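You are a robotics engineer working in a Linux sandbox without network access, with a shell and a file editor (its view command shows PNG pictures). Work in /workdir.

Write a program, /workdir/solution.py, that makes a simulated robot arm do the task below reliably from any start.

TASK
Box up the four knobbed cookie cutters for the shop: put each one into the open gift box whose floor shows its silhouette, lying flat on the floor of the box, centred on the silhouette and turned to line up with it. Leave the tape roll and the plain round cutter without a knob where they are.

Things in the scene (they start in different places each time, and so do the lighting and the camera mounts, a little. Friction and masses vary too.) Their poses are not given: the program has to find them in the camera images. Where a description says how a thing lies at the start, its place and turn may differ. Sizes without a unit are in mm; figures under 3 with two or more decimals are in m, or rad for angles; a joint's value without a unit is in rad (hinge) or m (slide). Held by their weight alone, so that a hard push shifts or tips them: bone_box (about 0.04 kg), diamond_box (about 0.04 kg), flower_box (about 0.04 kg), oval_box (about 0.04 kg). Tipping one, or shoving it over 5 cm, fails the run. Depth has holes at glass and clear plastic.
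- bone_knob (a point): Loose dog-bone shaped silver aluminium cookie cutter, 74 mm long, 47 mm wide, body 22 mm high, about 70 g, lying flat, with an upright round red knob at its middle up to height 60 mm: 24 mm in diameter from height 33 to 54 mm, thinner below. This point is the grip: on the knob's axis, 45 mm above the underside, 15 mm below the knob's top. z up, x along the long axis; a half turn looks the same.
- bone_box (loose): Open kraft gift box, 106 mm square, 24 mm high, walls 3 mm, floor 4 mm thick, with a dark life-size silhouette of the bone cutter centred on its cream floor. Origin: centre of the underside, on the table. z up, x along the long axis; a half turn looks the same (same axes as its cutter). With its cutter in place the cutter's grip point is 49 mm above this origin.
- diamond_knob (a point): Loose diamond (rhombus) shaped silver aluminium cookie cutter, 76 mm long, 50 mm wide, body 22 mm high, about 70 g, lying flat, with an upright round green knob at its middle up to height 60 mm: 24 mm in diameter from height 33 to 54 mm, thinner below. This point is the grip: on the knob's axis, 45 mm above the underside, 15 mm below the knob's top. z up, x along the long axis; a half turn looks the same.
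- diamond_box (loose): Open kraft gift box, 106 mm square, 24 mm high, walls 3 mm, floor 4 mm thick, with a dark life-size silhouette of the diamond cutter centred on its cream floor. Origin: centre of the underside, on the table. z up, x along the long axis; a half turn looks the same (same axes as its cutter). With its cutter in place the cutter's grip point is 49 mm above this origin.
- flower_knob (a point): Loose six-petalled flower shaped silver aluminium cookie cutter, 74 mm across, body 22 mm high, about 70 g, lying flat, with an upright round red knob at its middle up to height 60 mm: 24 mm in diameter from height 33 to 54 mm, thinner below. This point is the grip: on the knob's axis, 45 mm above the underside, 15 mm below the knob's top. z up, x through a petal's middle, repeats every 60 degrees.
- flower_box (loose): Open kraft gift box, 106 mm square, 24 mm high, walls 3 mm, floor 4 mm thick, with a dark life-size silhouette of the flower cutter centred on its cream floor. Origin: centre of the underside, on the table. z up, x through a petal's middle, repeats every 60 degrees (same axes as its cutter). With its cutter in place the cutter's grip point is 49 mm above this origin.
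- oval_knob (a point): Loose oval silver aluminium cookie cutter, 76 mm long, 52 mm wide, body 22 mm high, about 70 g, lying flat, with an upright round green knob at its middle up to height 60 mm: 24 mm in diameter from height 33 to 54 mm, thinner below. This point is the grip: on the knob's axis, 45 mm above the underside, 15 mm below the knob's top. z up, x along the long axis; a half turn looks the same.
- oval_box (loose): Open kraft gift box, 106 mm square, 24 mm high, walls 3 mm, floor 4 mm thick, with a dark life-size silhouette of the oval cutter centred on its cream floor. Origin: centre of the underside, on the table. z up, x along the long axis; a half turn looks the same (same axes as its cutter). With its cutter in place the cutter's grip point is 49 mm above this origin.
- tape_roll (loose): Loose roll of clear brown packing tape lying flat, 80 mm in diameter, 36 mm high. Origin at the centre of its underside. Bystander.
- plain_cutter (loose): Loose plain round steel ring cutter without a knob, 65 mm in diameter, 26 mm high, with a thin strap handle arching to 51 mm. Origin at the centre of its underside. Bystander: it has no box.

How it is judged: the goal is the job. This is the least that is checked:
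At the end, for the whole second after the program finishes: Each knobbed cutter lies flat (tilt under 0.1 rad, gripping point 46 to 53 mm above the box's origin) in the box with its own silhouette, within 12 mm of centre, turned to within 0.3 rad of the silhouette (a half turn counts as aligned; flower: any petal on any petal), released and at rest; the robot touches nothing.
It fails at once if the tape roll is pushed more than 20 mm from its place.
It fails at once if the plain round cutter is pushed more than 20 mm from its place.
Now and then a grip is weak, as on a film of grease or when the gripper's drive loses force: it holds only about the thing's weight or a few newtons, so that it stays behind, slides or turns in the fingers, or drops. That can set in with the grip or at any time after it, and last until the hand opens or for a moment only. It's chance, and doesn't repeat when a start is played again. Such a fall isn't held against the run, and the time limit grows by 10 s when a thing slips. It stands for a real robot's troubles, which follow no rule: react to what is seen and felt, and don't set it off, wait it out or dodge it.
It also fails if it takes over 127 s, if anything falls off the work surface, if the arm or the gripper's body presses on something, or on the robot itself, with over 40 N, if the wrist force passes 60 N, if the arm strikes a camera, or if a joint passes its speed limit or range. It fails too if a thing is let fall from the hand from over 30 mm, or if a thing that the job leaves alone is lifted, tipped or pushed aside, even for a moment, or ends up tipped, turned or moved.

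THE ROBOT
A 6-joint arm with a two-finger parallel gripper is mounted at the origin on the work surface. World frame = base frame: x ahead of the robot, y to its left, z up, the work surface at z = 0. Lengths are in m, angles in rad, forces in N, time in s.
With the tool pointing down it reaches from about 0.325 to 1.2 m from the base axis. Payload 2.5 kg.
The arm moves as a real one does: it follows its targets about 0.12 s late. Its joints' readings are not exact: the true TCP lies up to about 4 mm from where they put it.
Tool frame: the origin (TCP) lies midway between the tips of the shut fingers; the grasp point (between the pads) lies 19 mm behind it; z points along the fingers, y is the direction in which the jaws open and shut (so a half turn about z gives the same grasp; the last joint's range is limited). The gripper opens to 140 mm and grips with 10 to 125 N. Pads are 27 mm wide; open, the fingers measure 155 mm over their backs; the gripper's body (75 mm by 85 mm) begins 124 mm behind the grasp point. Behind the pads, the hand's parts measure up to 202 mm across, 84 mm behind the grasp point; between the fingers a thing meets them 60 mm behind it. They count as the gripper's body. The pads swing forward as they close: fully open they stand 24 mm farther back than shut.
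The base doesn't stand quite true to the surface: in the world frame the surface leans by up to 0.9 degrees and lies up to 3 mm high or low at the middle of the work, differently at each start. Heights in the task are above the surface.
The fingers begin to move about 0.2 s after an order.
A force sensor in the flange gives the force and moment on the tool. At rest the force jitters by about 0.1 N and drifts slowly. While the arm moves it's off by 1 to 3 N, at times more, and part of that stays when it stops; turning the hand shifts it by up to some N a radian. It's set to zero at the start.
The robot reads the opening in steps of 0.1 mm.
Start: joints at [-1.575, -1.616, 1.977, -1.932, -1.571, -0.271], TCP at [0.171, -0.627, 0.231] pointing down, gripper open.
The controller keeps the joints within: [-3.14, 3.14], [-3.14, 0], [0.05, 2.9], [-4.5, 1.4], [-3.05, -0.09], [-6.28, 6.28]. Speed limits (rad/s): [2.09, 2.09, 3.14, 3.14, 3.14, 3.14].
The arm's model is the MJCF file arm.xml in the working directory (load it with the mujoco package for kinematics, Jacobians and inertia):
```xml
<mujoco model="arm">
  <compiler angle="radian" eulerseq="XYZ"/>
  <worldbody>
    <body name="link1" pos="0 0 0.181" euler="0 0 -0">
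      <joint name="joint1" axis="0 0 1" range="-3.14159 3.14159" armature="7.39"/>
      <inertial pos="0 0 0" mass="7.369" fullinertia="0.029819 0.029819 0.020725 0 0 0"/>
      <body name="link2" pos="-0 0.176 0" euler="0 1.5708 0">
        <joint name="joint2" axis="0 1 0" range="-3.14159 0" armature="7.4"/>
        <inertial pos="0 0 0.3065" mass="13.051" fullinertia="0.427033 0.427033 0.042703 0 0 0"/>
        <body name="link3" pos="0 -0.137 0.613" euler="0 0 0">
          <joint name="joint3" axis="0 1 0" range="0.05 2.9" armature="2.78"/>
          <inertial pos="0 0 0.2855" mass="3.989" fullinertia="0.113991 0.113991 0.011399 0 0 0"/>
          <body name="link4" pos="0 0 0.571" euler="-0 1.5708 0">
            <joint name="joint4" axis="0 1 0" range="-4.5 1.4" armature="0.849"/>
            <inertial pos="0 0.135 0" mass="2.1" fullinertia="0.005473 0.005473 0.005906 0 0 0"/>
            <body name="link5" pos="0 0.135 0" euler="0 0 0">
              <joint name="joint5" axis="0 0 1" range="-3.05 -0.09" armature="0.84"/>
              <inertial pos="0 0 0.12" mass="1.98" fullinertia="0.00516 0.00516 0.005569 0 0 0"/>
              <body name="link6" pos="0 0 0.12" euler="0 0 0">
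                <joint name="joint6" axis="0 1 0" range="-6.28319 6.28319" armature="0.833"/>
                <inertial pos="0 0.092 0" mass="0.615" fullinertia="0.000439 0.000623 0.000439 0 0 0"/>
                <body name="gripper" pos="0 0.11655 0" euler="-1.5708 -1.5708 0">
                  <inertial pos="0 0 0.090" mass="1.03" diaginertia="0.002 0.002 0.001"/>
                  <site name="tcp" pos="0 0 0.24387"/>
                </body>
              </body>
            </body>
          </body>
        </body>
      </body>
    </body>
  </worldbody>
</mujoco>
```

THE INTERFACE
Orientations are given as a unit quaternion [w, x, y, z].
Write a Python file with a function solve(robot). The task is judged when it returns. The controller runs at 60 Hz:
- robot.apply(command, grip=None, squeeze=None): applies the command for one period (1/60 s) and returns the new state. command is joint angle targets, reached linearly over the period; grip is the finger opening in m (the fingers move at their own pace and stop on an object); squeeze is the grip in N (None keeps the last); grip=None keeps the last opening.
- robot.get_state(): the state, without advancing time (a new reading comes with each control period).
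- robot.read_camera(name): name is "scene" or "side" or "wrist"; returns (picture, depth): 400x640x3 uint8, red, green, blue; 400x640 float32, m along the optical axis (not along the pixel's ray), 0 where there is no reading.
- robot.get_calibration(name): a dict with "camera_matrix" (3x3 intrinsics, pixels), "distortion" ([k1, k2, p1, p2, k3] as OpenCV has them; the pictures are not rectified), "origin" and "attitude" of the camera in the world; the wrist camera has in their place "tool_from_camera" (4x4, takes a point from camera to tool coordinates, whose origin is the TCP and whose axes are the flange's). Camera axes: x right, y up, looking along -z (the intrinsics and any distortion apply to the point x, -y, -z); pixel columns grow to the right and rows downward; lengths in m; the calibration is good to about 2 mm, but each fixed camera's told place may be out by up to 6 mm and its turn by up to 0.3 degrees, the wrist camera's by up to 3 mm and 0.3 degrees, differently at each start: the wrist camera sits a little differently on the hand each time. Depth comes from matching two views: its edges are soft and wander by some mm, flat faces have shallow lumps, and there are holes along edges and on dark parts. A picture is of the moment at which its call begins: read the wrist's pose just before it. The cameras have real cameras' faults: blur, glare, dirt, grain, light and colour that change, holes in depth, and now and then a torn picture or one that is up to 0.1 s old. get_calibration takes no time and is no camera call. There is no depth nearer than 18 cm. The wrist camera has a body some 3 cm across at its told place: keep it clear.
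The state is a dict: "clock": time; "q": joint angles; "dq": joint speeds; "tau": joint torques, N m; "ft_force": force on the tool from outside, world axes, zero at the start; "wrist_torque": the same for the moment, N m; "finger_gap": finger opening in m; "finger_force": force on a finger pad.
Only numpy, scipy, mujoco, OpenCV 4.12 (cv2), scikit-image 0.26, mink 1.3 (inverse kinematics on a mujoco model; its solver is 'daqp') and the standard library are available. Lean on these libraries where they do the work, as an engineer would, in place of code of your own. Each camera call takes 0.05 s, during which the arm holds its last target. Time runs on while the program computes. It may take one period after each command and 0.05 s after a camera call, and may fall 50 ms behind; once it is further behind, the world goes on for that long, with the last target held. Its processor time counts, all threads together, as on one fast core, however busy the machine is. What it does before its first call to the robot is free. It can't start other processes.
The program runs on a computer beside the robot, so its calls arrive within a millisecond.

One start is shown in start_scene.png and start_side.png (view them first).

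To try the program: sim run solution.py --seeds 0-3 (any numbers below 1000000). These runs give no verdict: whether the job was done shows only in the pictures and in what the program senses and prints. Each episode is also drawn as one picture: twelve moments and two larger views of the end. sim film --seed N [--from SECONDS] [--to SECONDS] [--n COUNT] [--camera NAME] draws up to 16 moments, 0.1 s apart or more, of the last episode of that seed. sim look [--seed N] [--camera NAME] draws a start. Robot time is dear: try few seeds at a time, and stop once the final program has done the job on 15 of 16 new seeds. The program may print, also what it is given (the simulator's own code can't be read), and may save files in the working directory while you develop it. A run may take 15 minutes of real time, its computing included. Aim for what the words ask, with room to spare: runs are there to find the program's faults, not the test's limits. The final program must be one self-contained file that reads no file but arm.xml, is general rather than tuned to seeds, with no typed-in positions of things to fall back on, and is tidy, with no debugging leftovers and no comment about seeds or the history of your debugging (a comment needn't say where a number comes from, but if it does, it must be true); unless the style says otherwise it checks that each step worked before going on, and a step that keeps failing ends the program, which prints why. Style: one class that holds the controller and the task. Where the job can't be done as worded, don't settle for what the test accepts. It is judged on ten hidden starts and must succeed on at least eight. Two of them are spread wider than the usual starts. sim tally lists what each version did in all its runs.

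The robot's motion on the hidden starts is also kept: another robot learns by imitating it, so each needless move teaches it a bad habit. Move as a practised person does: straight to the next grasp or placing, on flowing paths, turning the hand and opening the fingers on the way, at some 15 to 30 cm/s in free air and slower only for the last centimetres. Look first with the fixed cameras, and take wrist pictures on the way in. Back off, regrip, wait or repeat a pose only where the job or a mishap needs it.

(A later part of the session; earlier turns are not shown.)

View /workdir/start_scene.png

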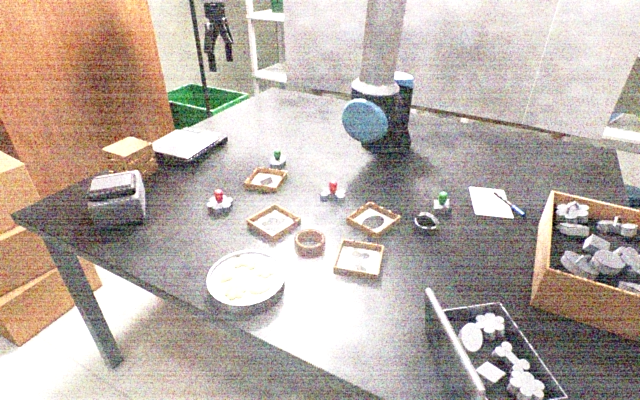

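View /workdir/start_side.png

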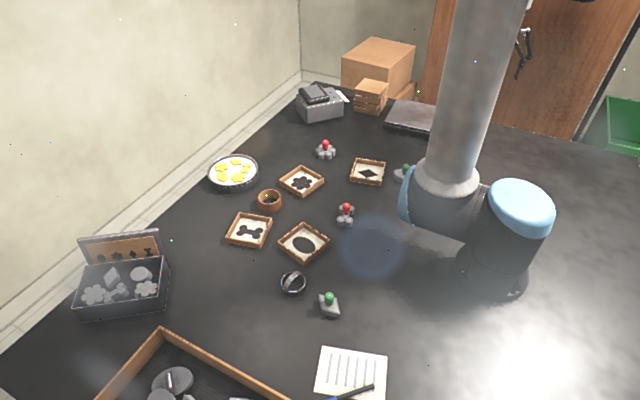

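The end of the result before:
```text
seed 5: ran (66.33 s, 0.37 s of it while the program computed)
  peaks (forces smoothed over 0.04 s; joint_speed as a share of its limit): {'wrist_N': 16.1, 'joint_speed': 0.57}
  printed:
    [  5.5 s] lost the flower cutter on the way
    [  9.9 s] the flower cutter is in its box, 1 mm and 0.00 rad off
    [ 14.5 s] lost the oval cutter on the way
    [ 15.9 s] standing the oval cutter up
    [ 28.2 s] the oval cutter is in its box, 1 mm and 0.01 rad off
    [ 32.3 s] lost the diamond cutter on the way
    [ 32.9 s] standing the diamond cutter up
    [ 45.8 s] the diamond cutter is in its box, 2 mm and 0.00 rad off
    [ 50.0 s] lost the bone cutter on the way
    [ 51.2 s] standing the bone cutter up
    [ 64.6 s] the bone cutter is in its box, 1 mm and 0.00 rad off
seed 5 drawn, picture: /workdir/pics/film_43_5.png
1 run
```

```bash
cd /workdir; md5sum solution.py; sim run solution.py --seeds 300-315 > final.txt; grep -v drawn final.txt | grep -v printed | sed 's/  peaks (forces.*limit)//'
```

```text
b86a6ca01237752b0e7089ab4a52becb  solution.py
seed 300: ran (33.41 s, 0.26 s of it while the program computed)
: {'wrist_N': 15.57, 'joint_speed': 0.34}
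    [  3.9 s] the grip is giving way
    [  5.6 s] the grip is giving way
    [ 11.6 s] the flower cutter is in its box, 2 mm and 0.00 rad off
    [ 17.8 s] the diamond cutter is in its box, 2 mm and 0.01 rad off
    [ 23.9 s] the bone cutter is in its box, 1 mm and 0.00 rad off
    [ 31.7 s] the oval cutter is in its box, 1 mm and 0.07 rad off
seed 301: ran (29.42 s, 0.32 s of it while the program computed)
: {'wrist_N': 15.2, 'joint_speed': 0.31}
    [  8.1 s] the bone cutter is in its box, 1 mm and 0.01 rad off
    [ 14.2 s] the flower cutter is in its box, 2 mm and 0.00 rad off
    [ 20.1 s] the oval cutter is in its box, 1 mm and 0.01 rad off
    [ 27.7 s] the diamond cutter is in its box, 2 mm and 0.03 rad off
seed 302: ran (30.11 s, 0.24 s of it while the program computed)
: {'wrist_N': 21.94, 'joint_speed': 0.35}
    [  7.6 s] the oval cutter is in its box, 1 mm and 0.00 rad off
    [ 12.9 s] the bone cutter is in its box, 1 mm and 0.01 rad off
    [ 19.1 s] the diamond cutter is in its box, 1 mm and 0.02 rad off
    [ 28.4 s] the flower cutter is in its box, 1 mm and 0.01 rad off
seed 303: ran (24.67 s, 0.36 s of it while the program computed)
: {'wrist_N': 17.17, 'joint_speed': 0.38}
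    [  6.9 s] the bone cutter is in its box, 1 mm and 0.00 rad off
    [ 12.3 s] the diamond cutter is in its box, 1 mm and 0.01 rad off
    [ 17.5 s] the oval cutter is in its box, 1 mm and 0.03 rad off
    [ 22.9 s] the flower cutter is in its box, 1 mm and 0.01 rad off
seed 304: ran (26.85 s, 0.3 s of it while the program computed)
: {'wrist_N': 14.89, 'joint_speed': 0.33}
    [  6.9 s] the flower cutter is in its box, 1 mm and 0.01 rad off
    [ 12.3 s] the oval cutter is in its box, 1 mm and 0.00 rad off
    [ 17.5 s] the bone cutter is in its box, 1 mm and 0.02 rad off
    [ 25.1 s] the diamond cutter is in its box, 1 mm and 0.00 rad off
seed 305: ran (30.27 s, 0.39 s of it while the program computed)
: {'wrist_N': 14.34, 'joint_speed': 0.63}
    [  8.6 s] the bone cutter is in its box, 2 mm and 0.00 rad off
    [ 15.0 s] the oval cutter is in its box, 1 mm and 0.03 rad off
    [ 22.1 s] the diamond cutter is in its box, 0 mm and 0.00 rad off
    [ 28.5 s] the flower cutter is in its box, 1 mm and 0.01 rad off
seed 306: ran (27.62 s, 0.37 s of it while the program computed)
: {'wrist_N': 17.98, 'joint_speed': 0.35}
    [  7.3 s] the diamond cutter is in its box, 2 mm and 0.02 rad off
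    [ 13.7 s] the bone cutter is in its box, 2 mm and 0.01 rad off
    [ 16.1 s] the grip is giving way
    [ 20.9 s] the flower cutter is in its box, 1 mm and 0.00 rad off
    [ 25.9 s] the oval cutter is in its box, 1 mm and 0.02 rad off
seed 307: ran (27.29 s, 0.31 s of it while the program computed)
: {'wrist_N': 18.09, 'joint_speed': 0.39}
    [  7.8 s] the bone cutter is in its box, 1 mm and 0.00 rad off
    [ 12.9 s] the oval cutter is in its box, 1 mm and 0.07 rad off
    [ 18.2 s] the diamond cutter is in its box, 1 mm and 0.00 rad off
    [ 25.6 s] the flower cutter is in its box, 2 mm and 0.00 rad off
seed 308: ran (28.77 s, 0.32 s of it while the program computed)
: {'wrist_N': 19.91, 'joint_speed': 0.35}
    [  7.8 s] the diamond cutter is in its box, 2 mm and 0.01 rad off
    [ 12.9 s] the oval cutter is in its box, 1 mm and 0.04 rad off
    [ 18.3 s] the bone cutter is in its box, 0 mm and 0.01 rad off
    [ 27.0 s] the flower cutter is in its box, 0 mm and 0.00 rad off
seed 309: ran (27.22 s, 0.28 s of it while the program computed)
: {'wrist_N': 13.78, 'joint_speed': 0.29}
    [  7.4 s] the flower cutter is in its box, 2 mm and 0.01 rad off
    [ 12.8 s] the oval cutter is in its box, 2 mm and 0.00 rad off
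    [ 19.4 s] the bone cutter is in its box, 2 mm and 0.05 rad off
    [ 25.5 s] the diamond cutter is in its box, 1 mm and 0.02 rad off
seed 310: ran (31.92 s, 0.46 s of it while the program computed)
: {'wrist_N': 17.66, 'joint_speed': 0.29}
    [  7.4 s] the flower cutter is in its box, 1 mm and 0.02 rad off
    [ 13.5 s] the diamond cutter is in its box, 1 mm and 0.01 rad off
    [ 19.7 s] the bone cutter is in its box, 2 mm and 0.01 rad off
    [ 24.1 s] the grip is giving way
    [ 30.2 s] the oval cutter is in its box, 1 mm and 0.06 rad off
seed 311: ran (27.53 s, 0.32 s of it while the program computed)
: {'wrist_N': 14.88, 'joint_speed': 0.52}
    [  7.4 s] the flower cutter is in its box, 1 mm and 0.01 rad off
    [ 12.6 s] the oval cutter is in its box, 0 mm and 0.04 rad off
    [ 20.3 s] the bone cutter is in its box, 0 mm and 0.01 rad off
    [ 25.8 s] the diamond cutter is in its box, 1 mm and 0.01 rad off
seed 312: ran (24.82 s, 0.3 s of it while the program computed)
: {'wrist_N': 16.61, 'joint_speed': 0.4}
    [  6.5 s] the flower cutter is in its box, 1 mm and 0.01 rad off
    [ 12.4 s] the bone cutter is in its box, 2 mm and 0.00 rad off
    [ 17.3 s] the oval cutter is in its box, 1 mm and 0.01 rad off
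    [ 23.1 s] the diamond cutter is in its box, 1 mm and 0.01 rad off
seed 313: ran (28.7 s, 0.37 s of it while the program computed)
: {'wrist_N': 17.07, 'joint_speed': 0.3}
    [  8.1 s] the bone cutter is in its box, 1 mm and 0.00 rad off
    [ 13.4 s] the flower cutter is in its box, 1 mm and 0.00 rad off
    [ 19.0 s] the oval cutter is in its box, 1 mm and 0.15 rad off
    [ 27.0 s] the diamond cutter is in its box, 1 mm and 0.01 rad off
seed 314: ran (28.0 s, 0.35 s of it while the program computed)
: {'wrist_N': 22.15, 'joint_speed': 0.61}
    [  7.0 s] the bone cutter is in its box, 0 mm and 0.01 rad off
    [ 12.1 s] the oval cutter is in its box, 1 mm and 0.04 rad off
    [ 18.9 s] the diamond cutter is in its box, 1 mm and 0.02 rad off
    [ 21.4 s] the grip is giving way
    [ 26.2 s] the flower cutter is in its box, 1 mm and 0.01 rad off
seed 315: ran (28.18 s, 0.32 s of it while the program computed)
: {'wrist_N': 13.41, 'joint_speed': 0.52}
    [  7.1 s] the diamond cutter is in its box, 0 mm and 0.00 rad off
    [ 12.8 s] the bone cutter is in its box, 1 mm and 0.00 rad off
    [ 17.9 s] the oval cutter is in its box, 2 mm and 0.04 rad off
    [ 26.5 s] the flower cutter is in its box, 2 mm and 0.02 rad off
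16 run
```

```bash
cd /workdir; md5sum solution.py; python - <<'E'
import cv2,re,numpy as np
fs=re.findall(r'picture: (\S+)',open('final.txt').read());t=[]
for f in fs:
    im=cv2.imread(f);c=cv2.resize(im[675+90:675+400,600+110:600+440],None,fx=2,fy=2,interpolation=cv2.INTER_CUBIC)
    cv2.putText(c,f[-7:-4],(5,28),0,1,(0,255,255),2);t.append(c)
for n,k in (('a',0),('b',8)):
    u=t[k:k+8]+[t[0]*0];cv2.imwrite(n+'.png',np.vstack([np.hstack(u[i:i+3]) for i in (0,3,6)]))
E
grep -n -i -E "DBG|seed|debug|TT\b" solution.py; awk 'length>120' solution.py; wc -l solution.py; sim tally solution.py | tail -20
```

View /workdir/a.png

View /workdir/b.png

```text
b86a6ca01237752b0e7089ab4a52becb  solution.py
1011 solution.py
versions 1-4: 14 runs
version 5, dev.py: 4 runs, on seeds 1-4; peak wrist force 17 N, highest fall 48 mm, largest shift of a thing to be left alone 0 mm
version 6, dev_drop.py: 2 runs, on seeds 1-2; peak wrist force 18 N, highest fall 57 mm, largest shift of a thing to be left alone 0 mm
version 7, dev_drop.py: 2 runs, on seeds 5-6; peak wrist force 18 N, highest fall 46 mm, largest shift of a thing to be left alone 3 mm
version 8, dev_drop.py: 2 runs, on seeds 5-6; peak wrist force 29 N, highest fall 47 mm, largest shift of a thing to be left alone 0 mm
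version 9, solution.py: 6 runs, on seeds 100-105; peak wrist force 19 N, highest fall 0 mm, largest shift of a thing to be left alone 0 mm
version 10, solution.py: 8 runs, on seeds 200-207; peak wrist force 21 N, highest fall 0 mm, largest shift of a thing to be left alone 0 mm
version 11, dev_f.py: 1 runs, on seeds 3; peak wrist force 10 N, highest fall 0 mm, largest shift of a thing to be left alone 0 mm
version 12, dev_drop.py: 1 runs, on seeds 5; peak wrist force 32 N, highest fall 46 mm, largest shift of a thing to be left alone 0 mm
version 13, dev_f.py: 1 runs, on seeds 3; peak wrist force 19 N, highest fall 0 mm, largest shift of a thing to be left alone 0 mm
version 14, dev_drop.py: 1 runs, on seeds 5; peak wrist force 30 N, highest fall 46 mm, largest shift of a thing to be left alone 0 mm
version 15, dev_drop.py: 1 runs, on seeds 5; peak wrist force 16 N, highest fall 46 mm, largest shift of a thing to be left alone 0 mm
version 16, solution.py as it stands: 16 runs, on seeds 300-315; peak wrist force 22 N, highest fall 0 mm, largest shift of a thing to be left alone 0 mm
```

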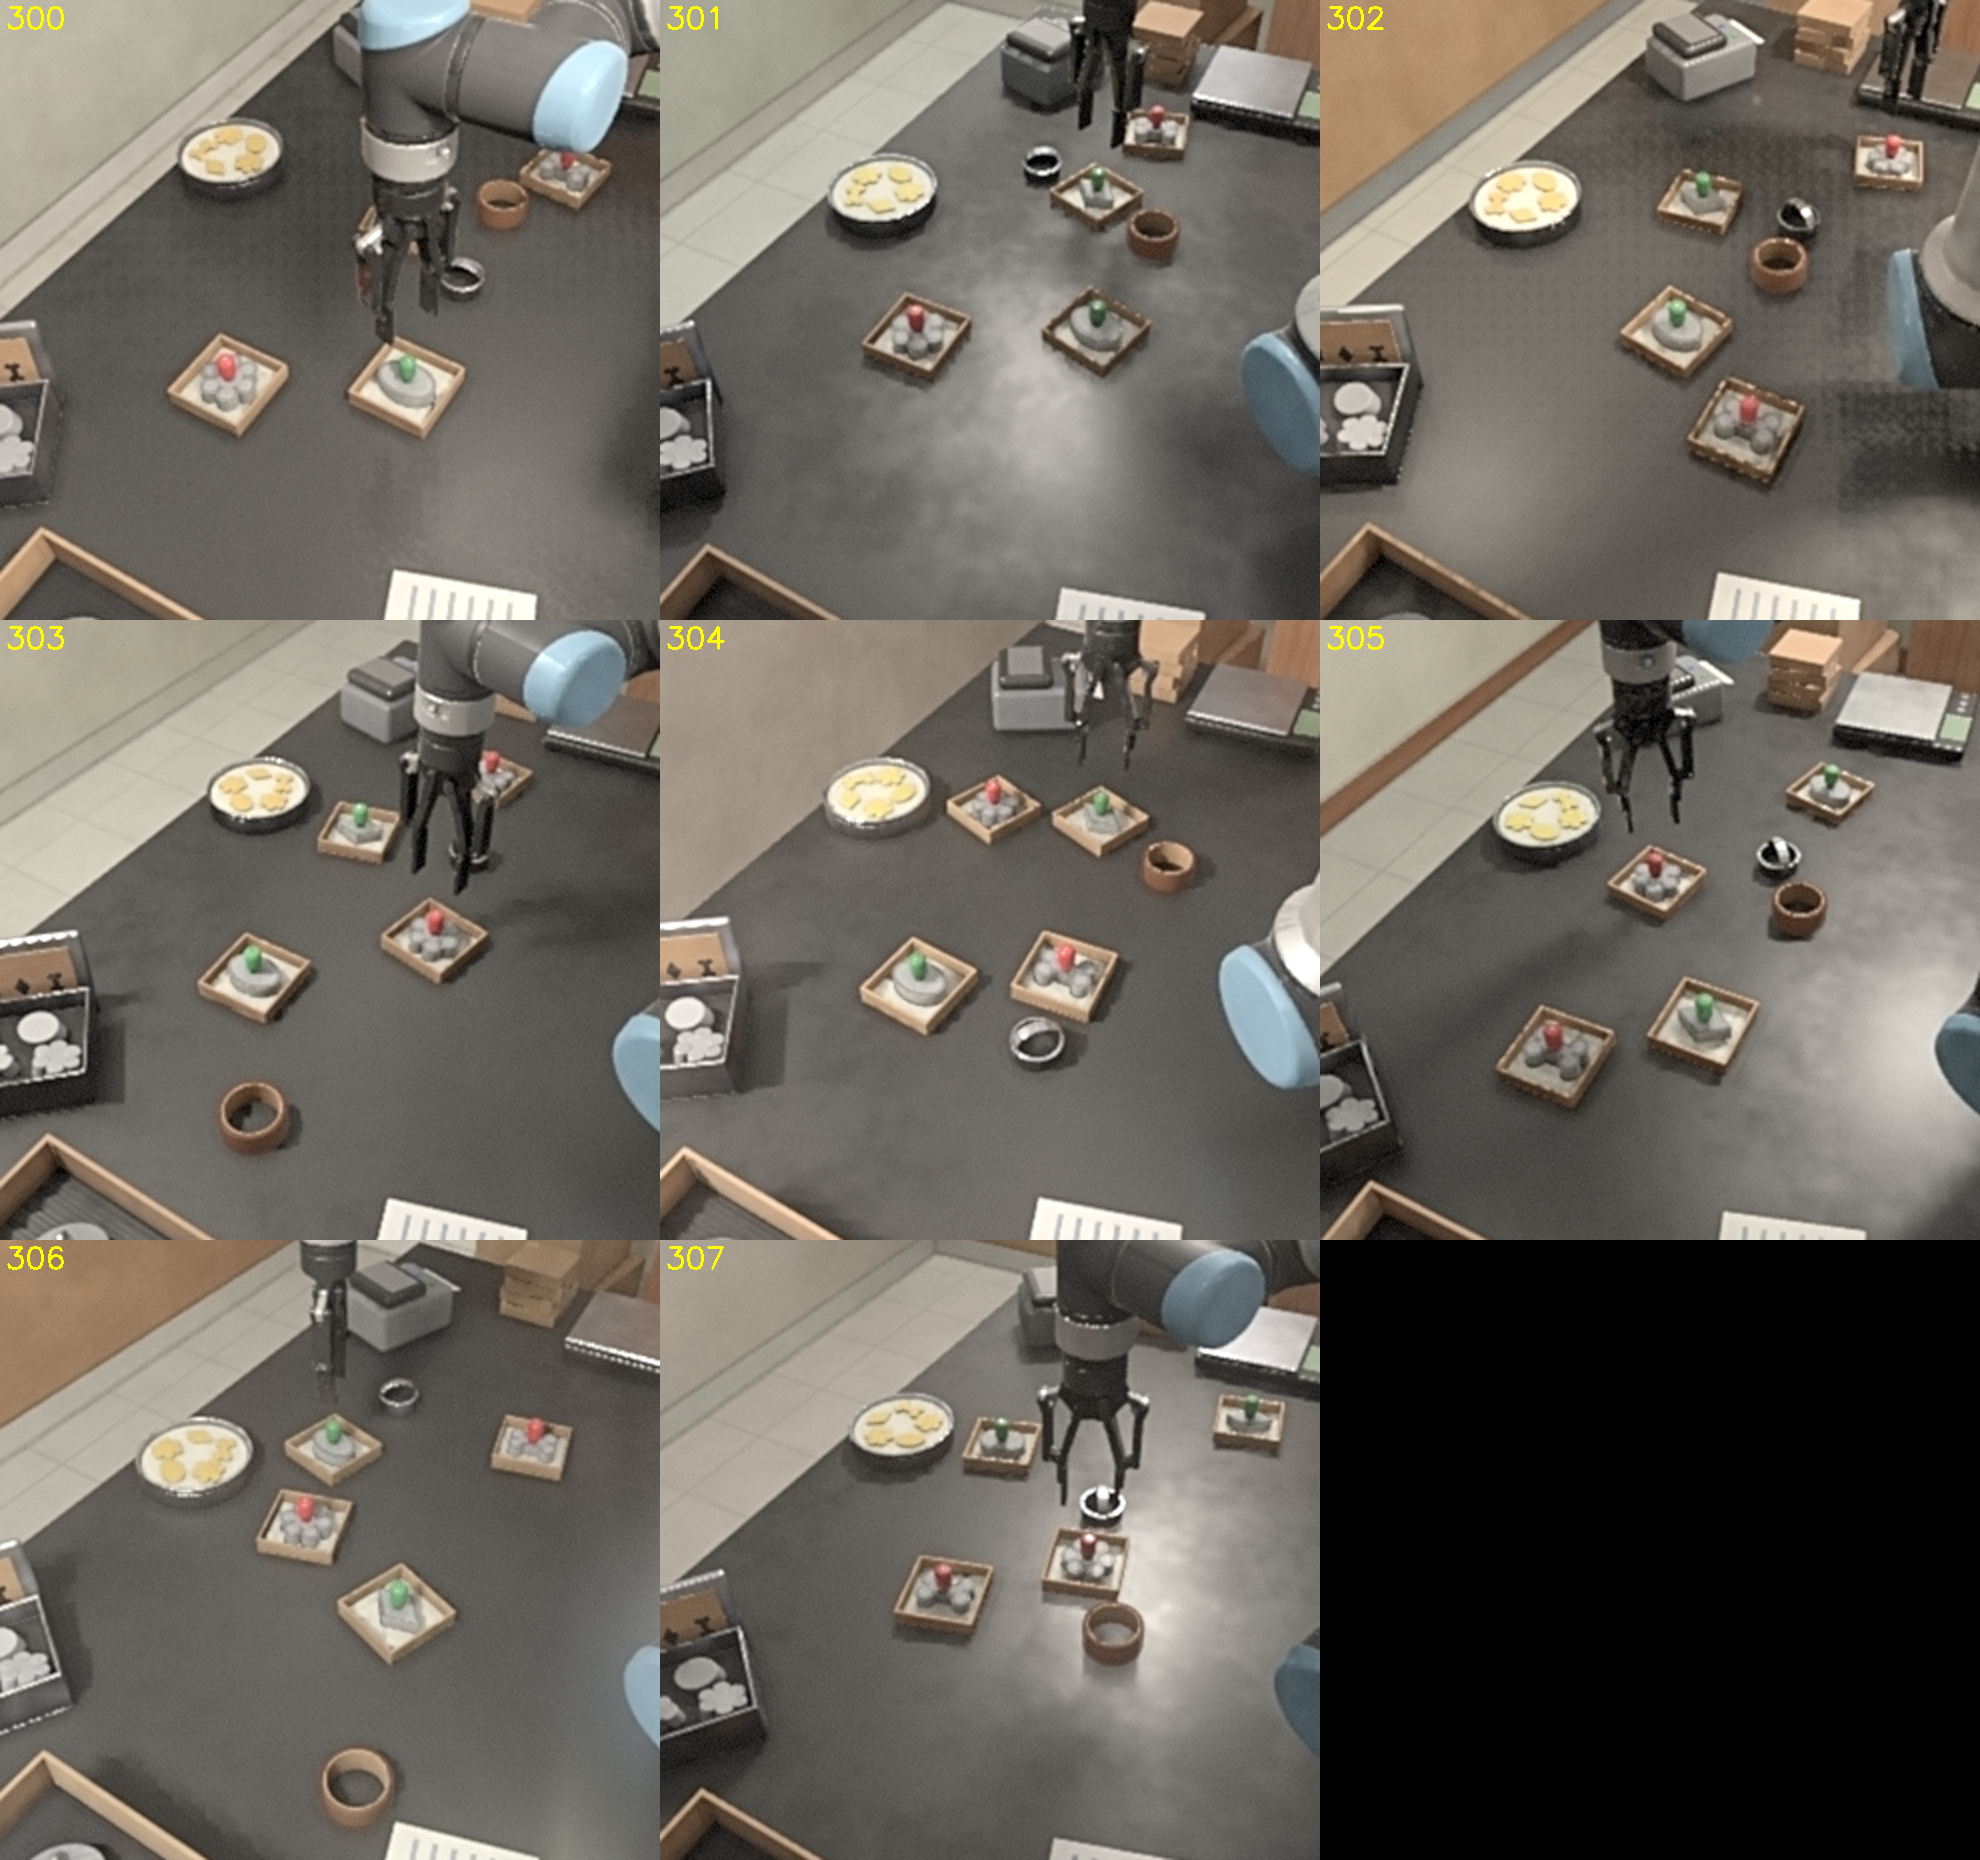

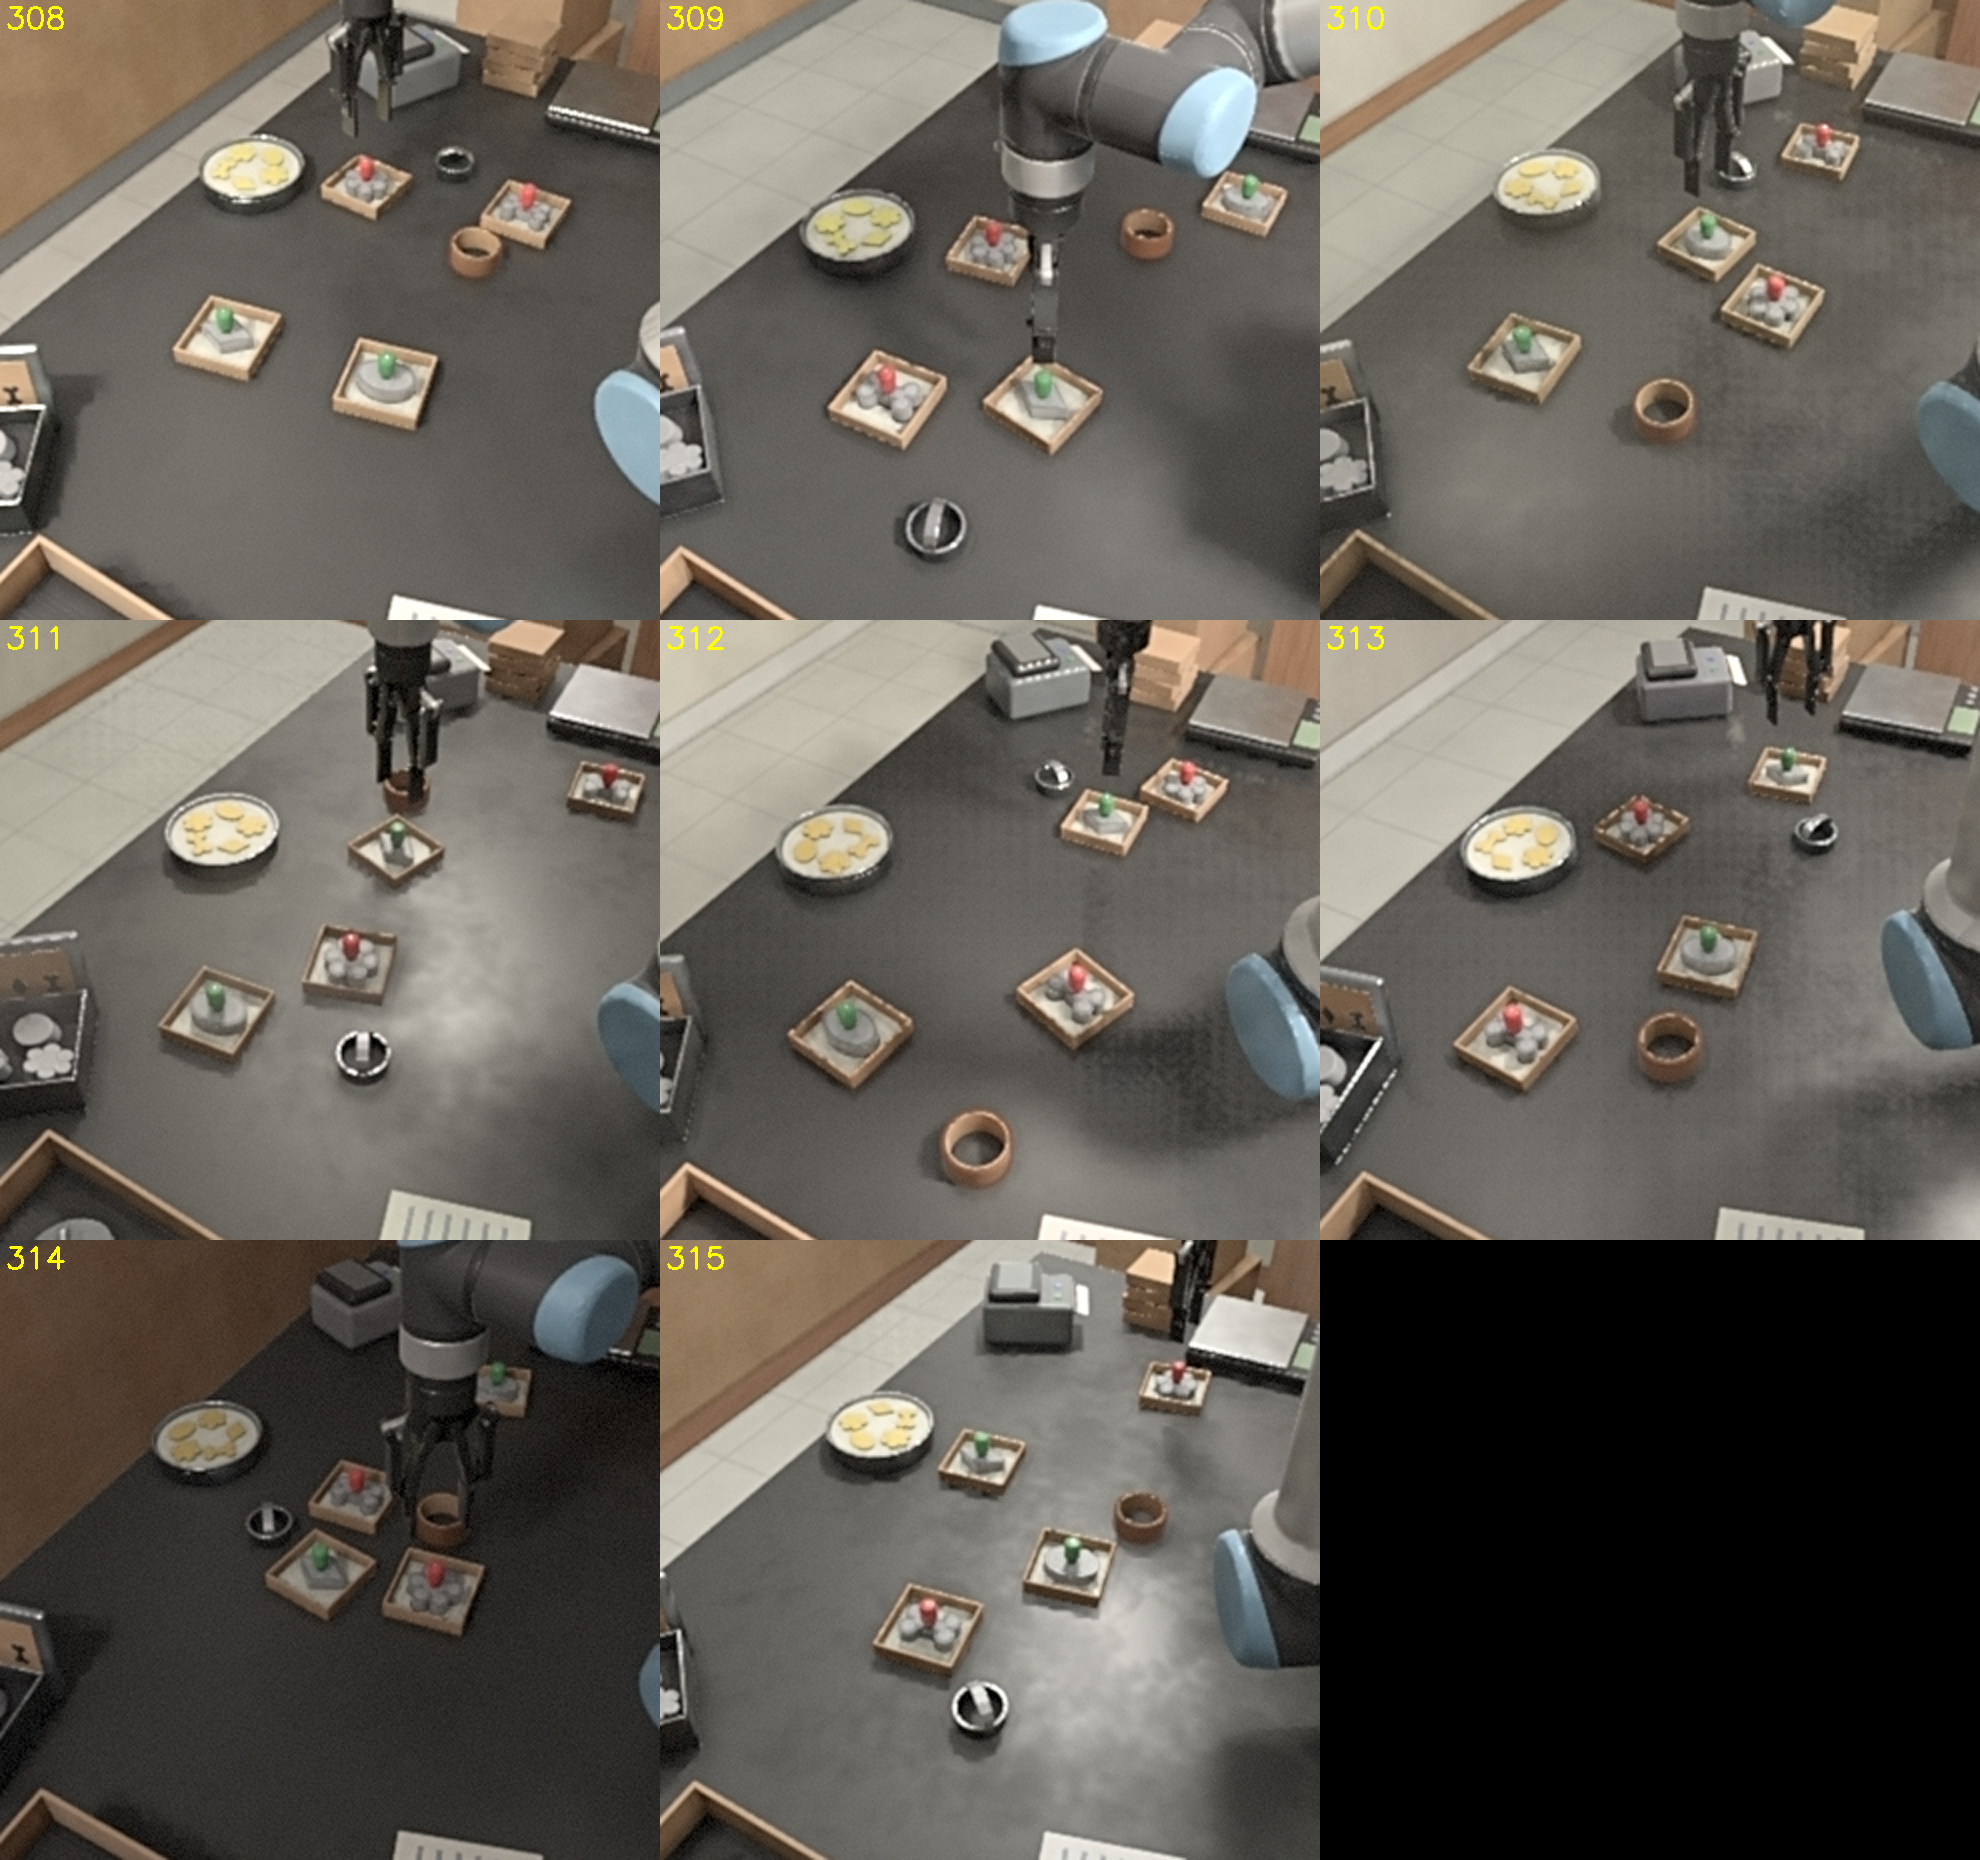

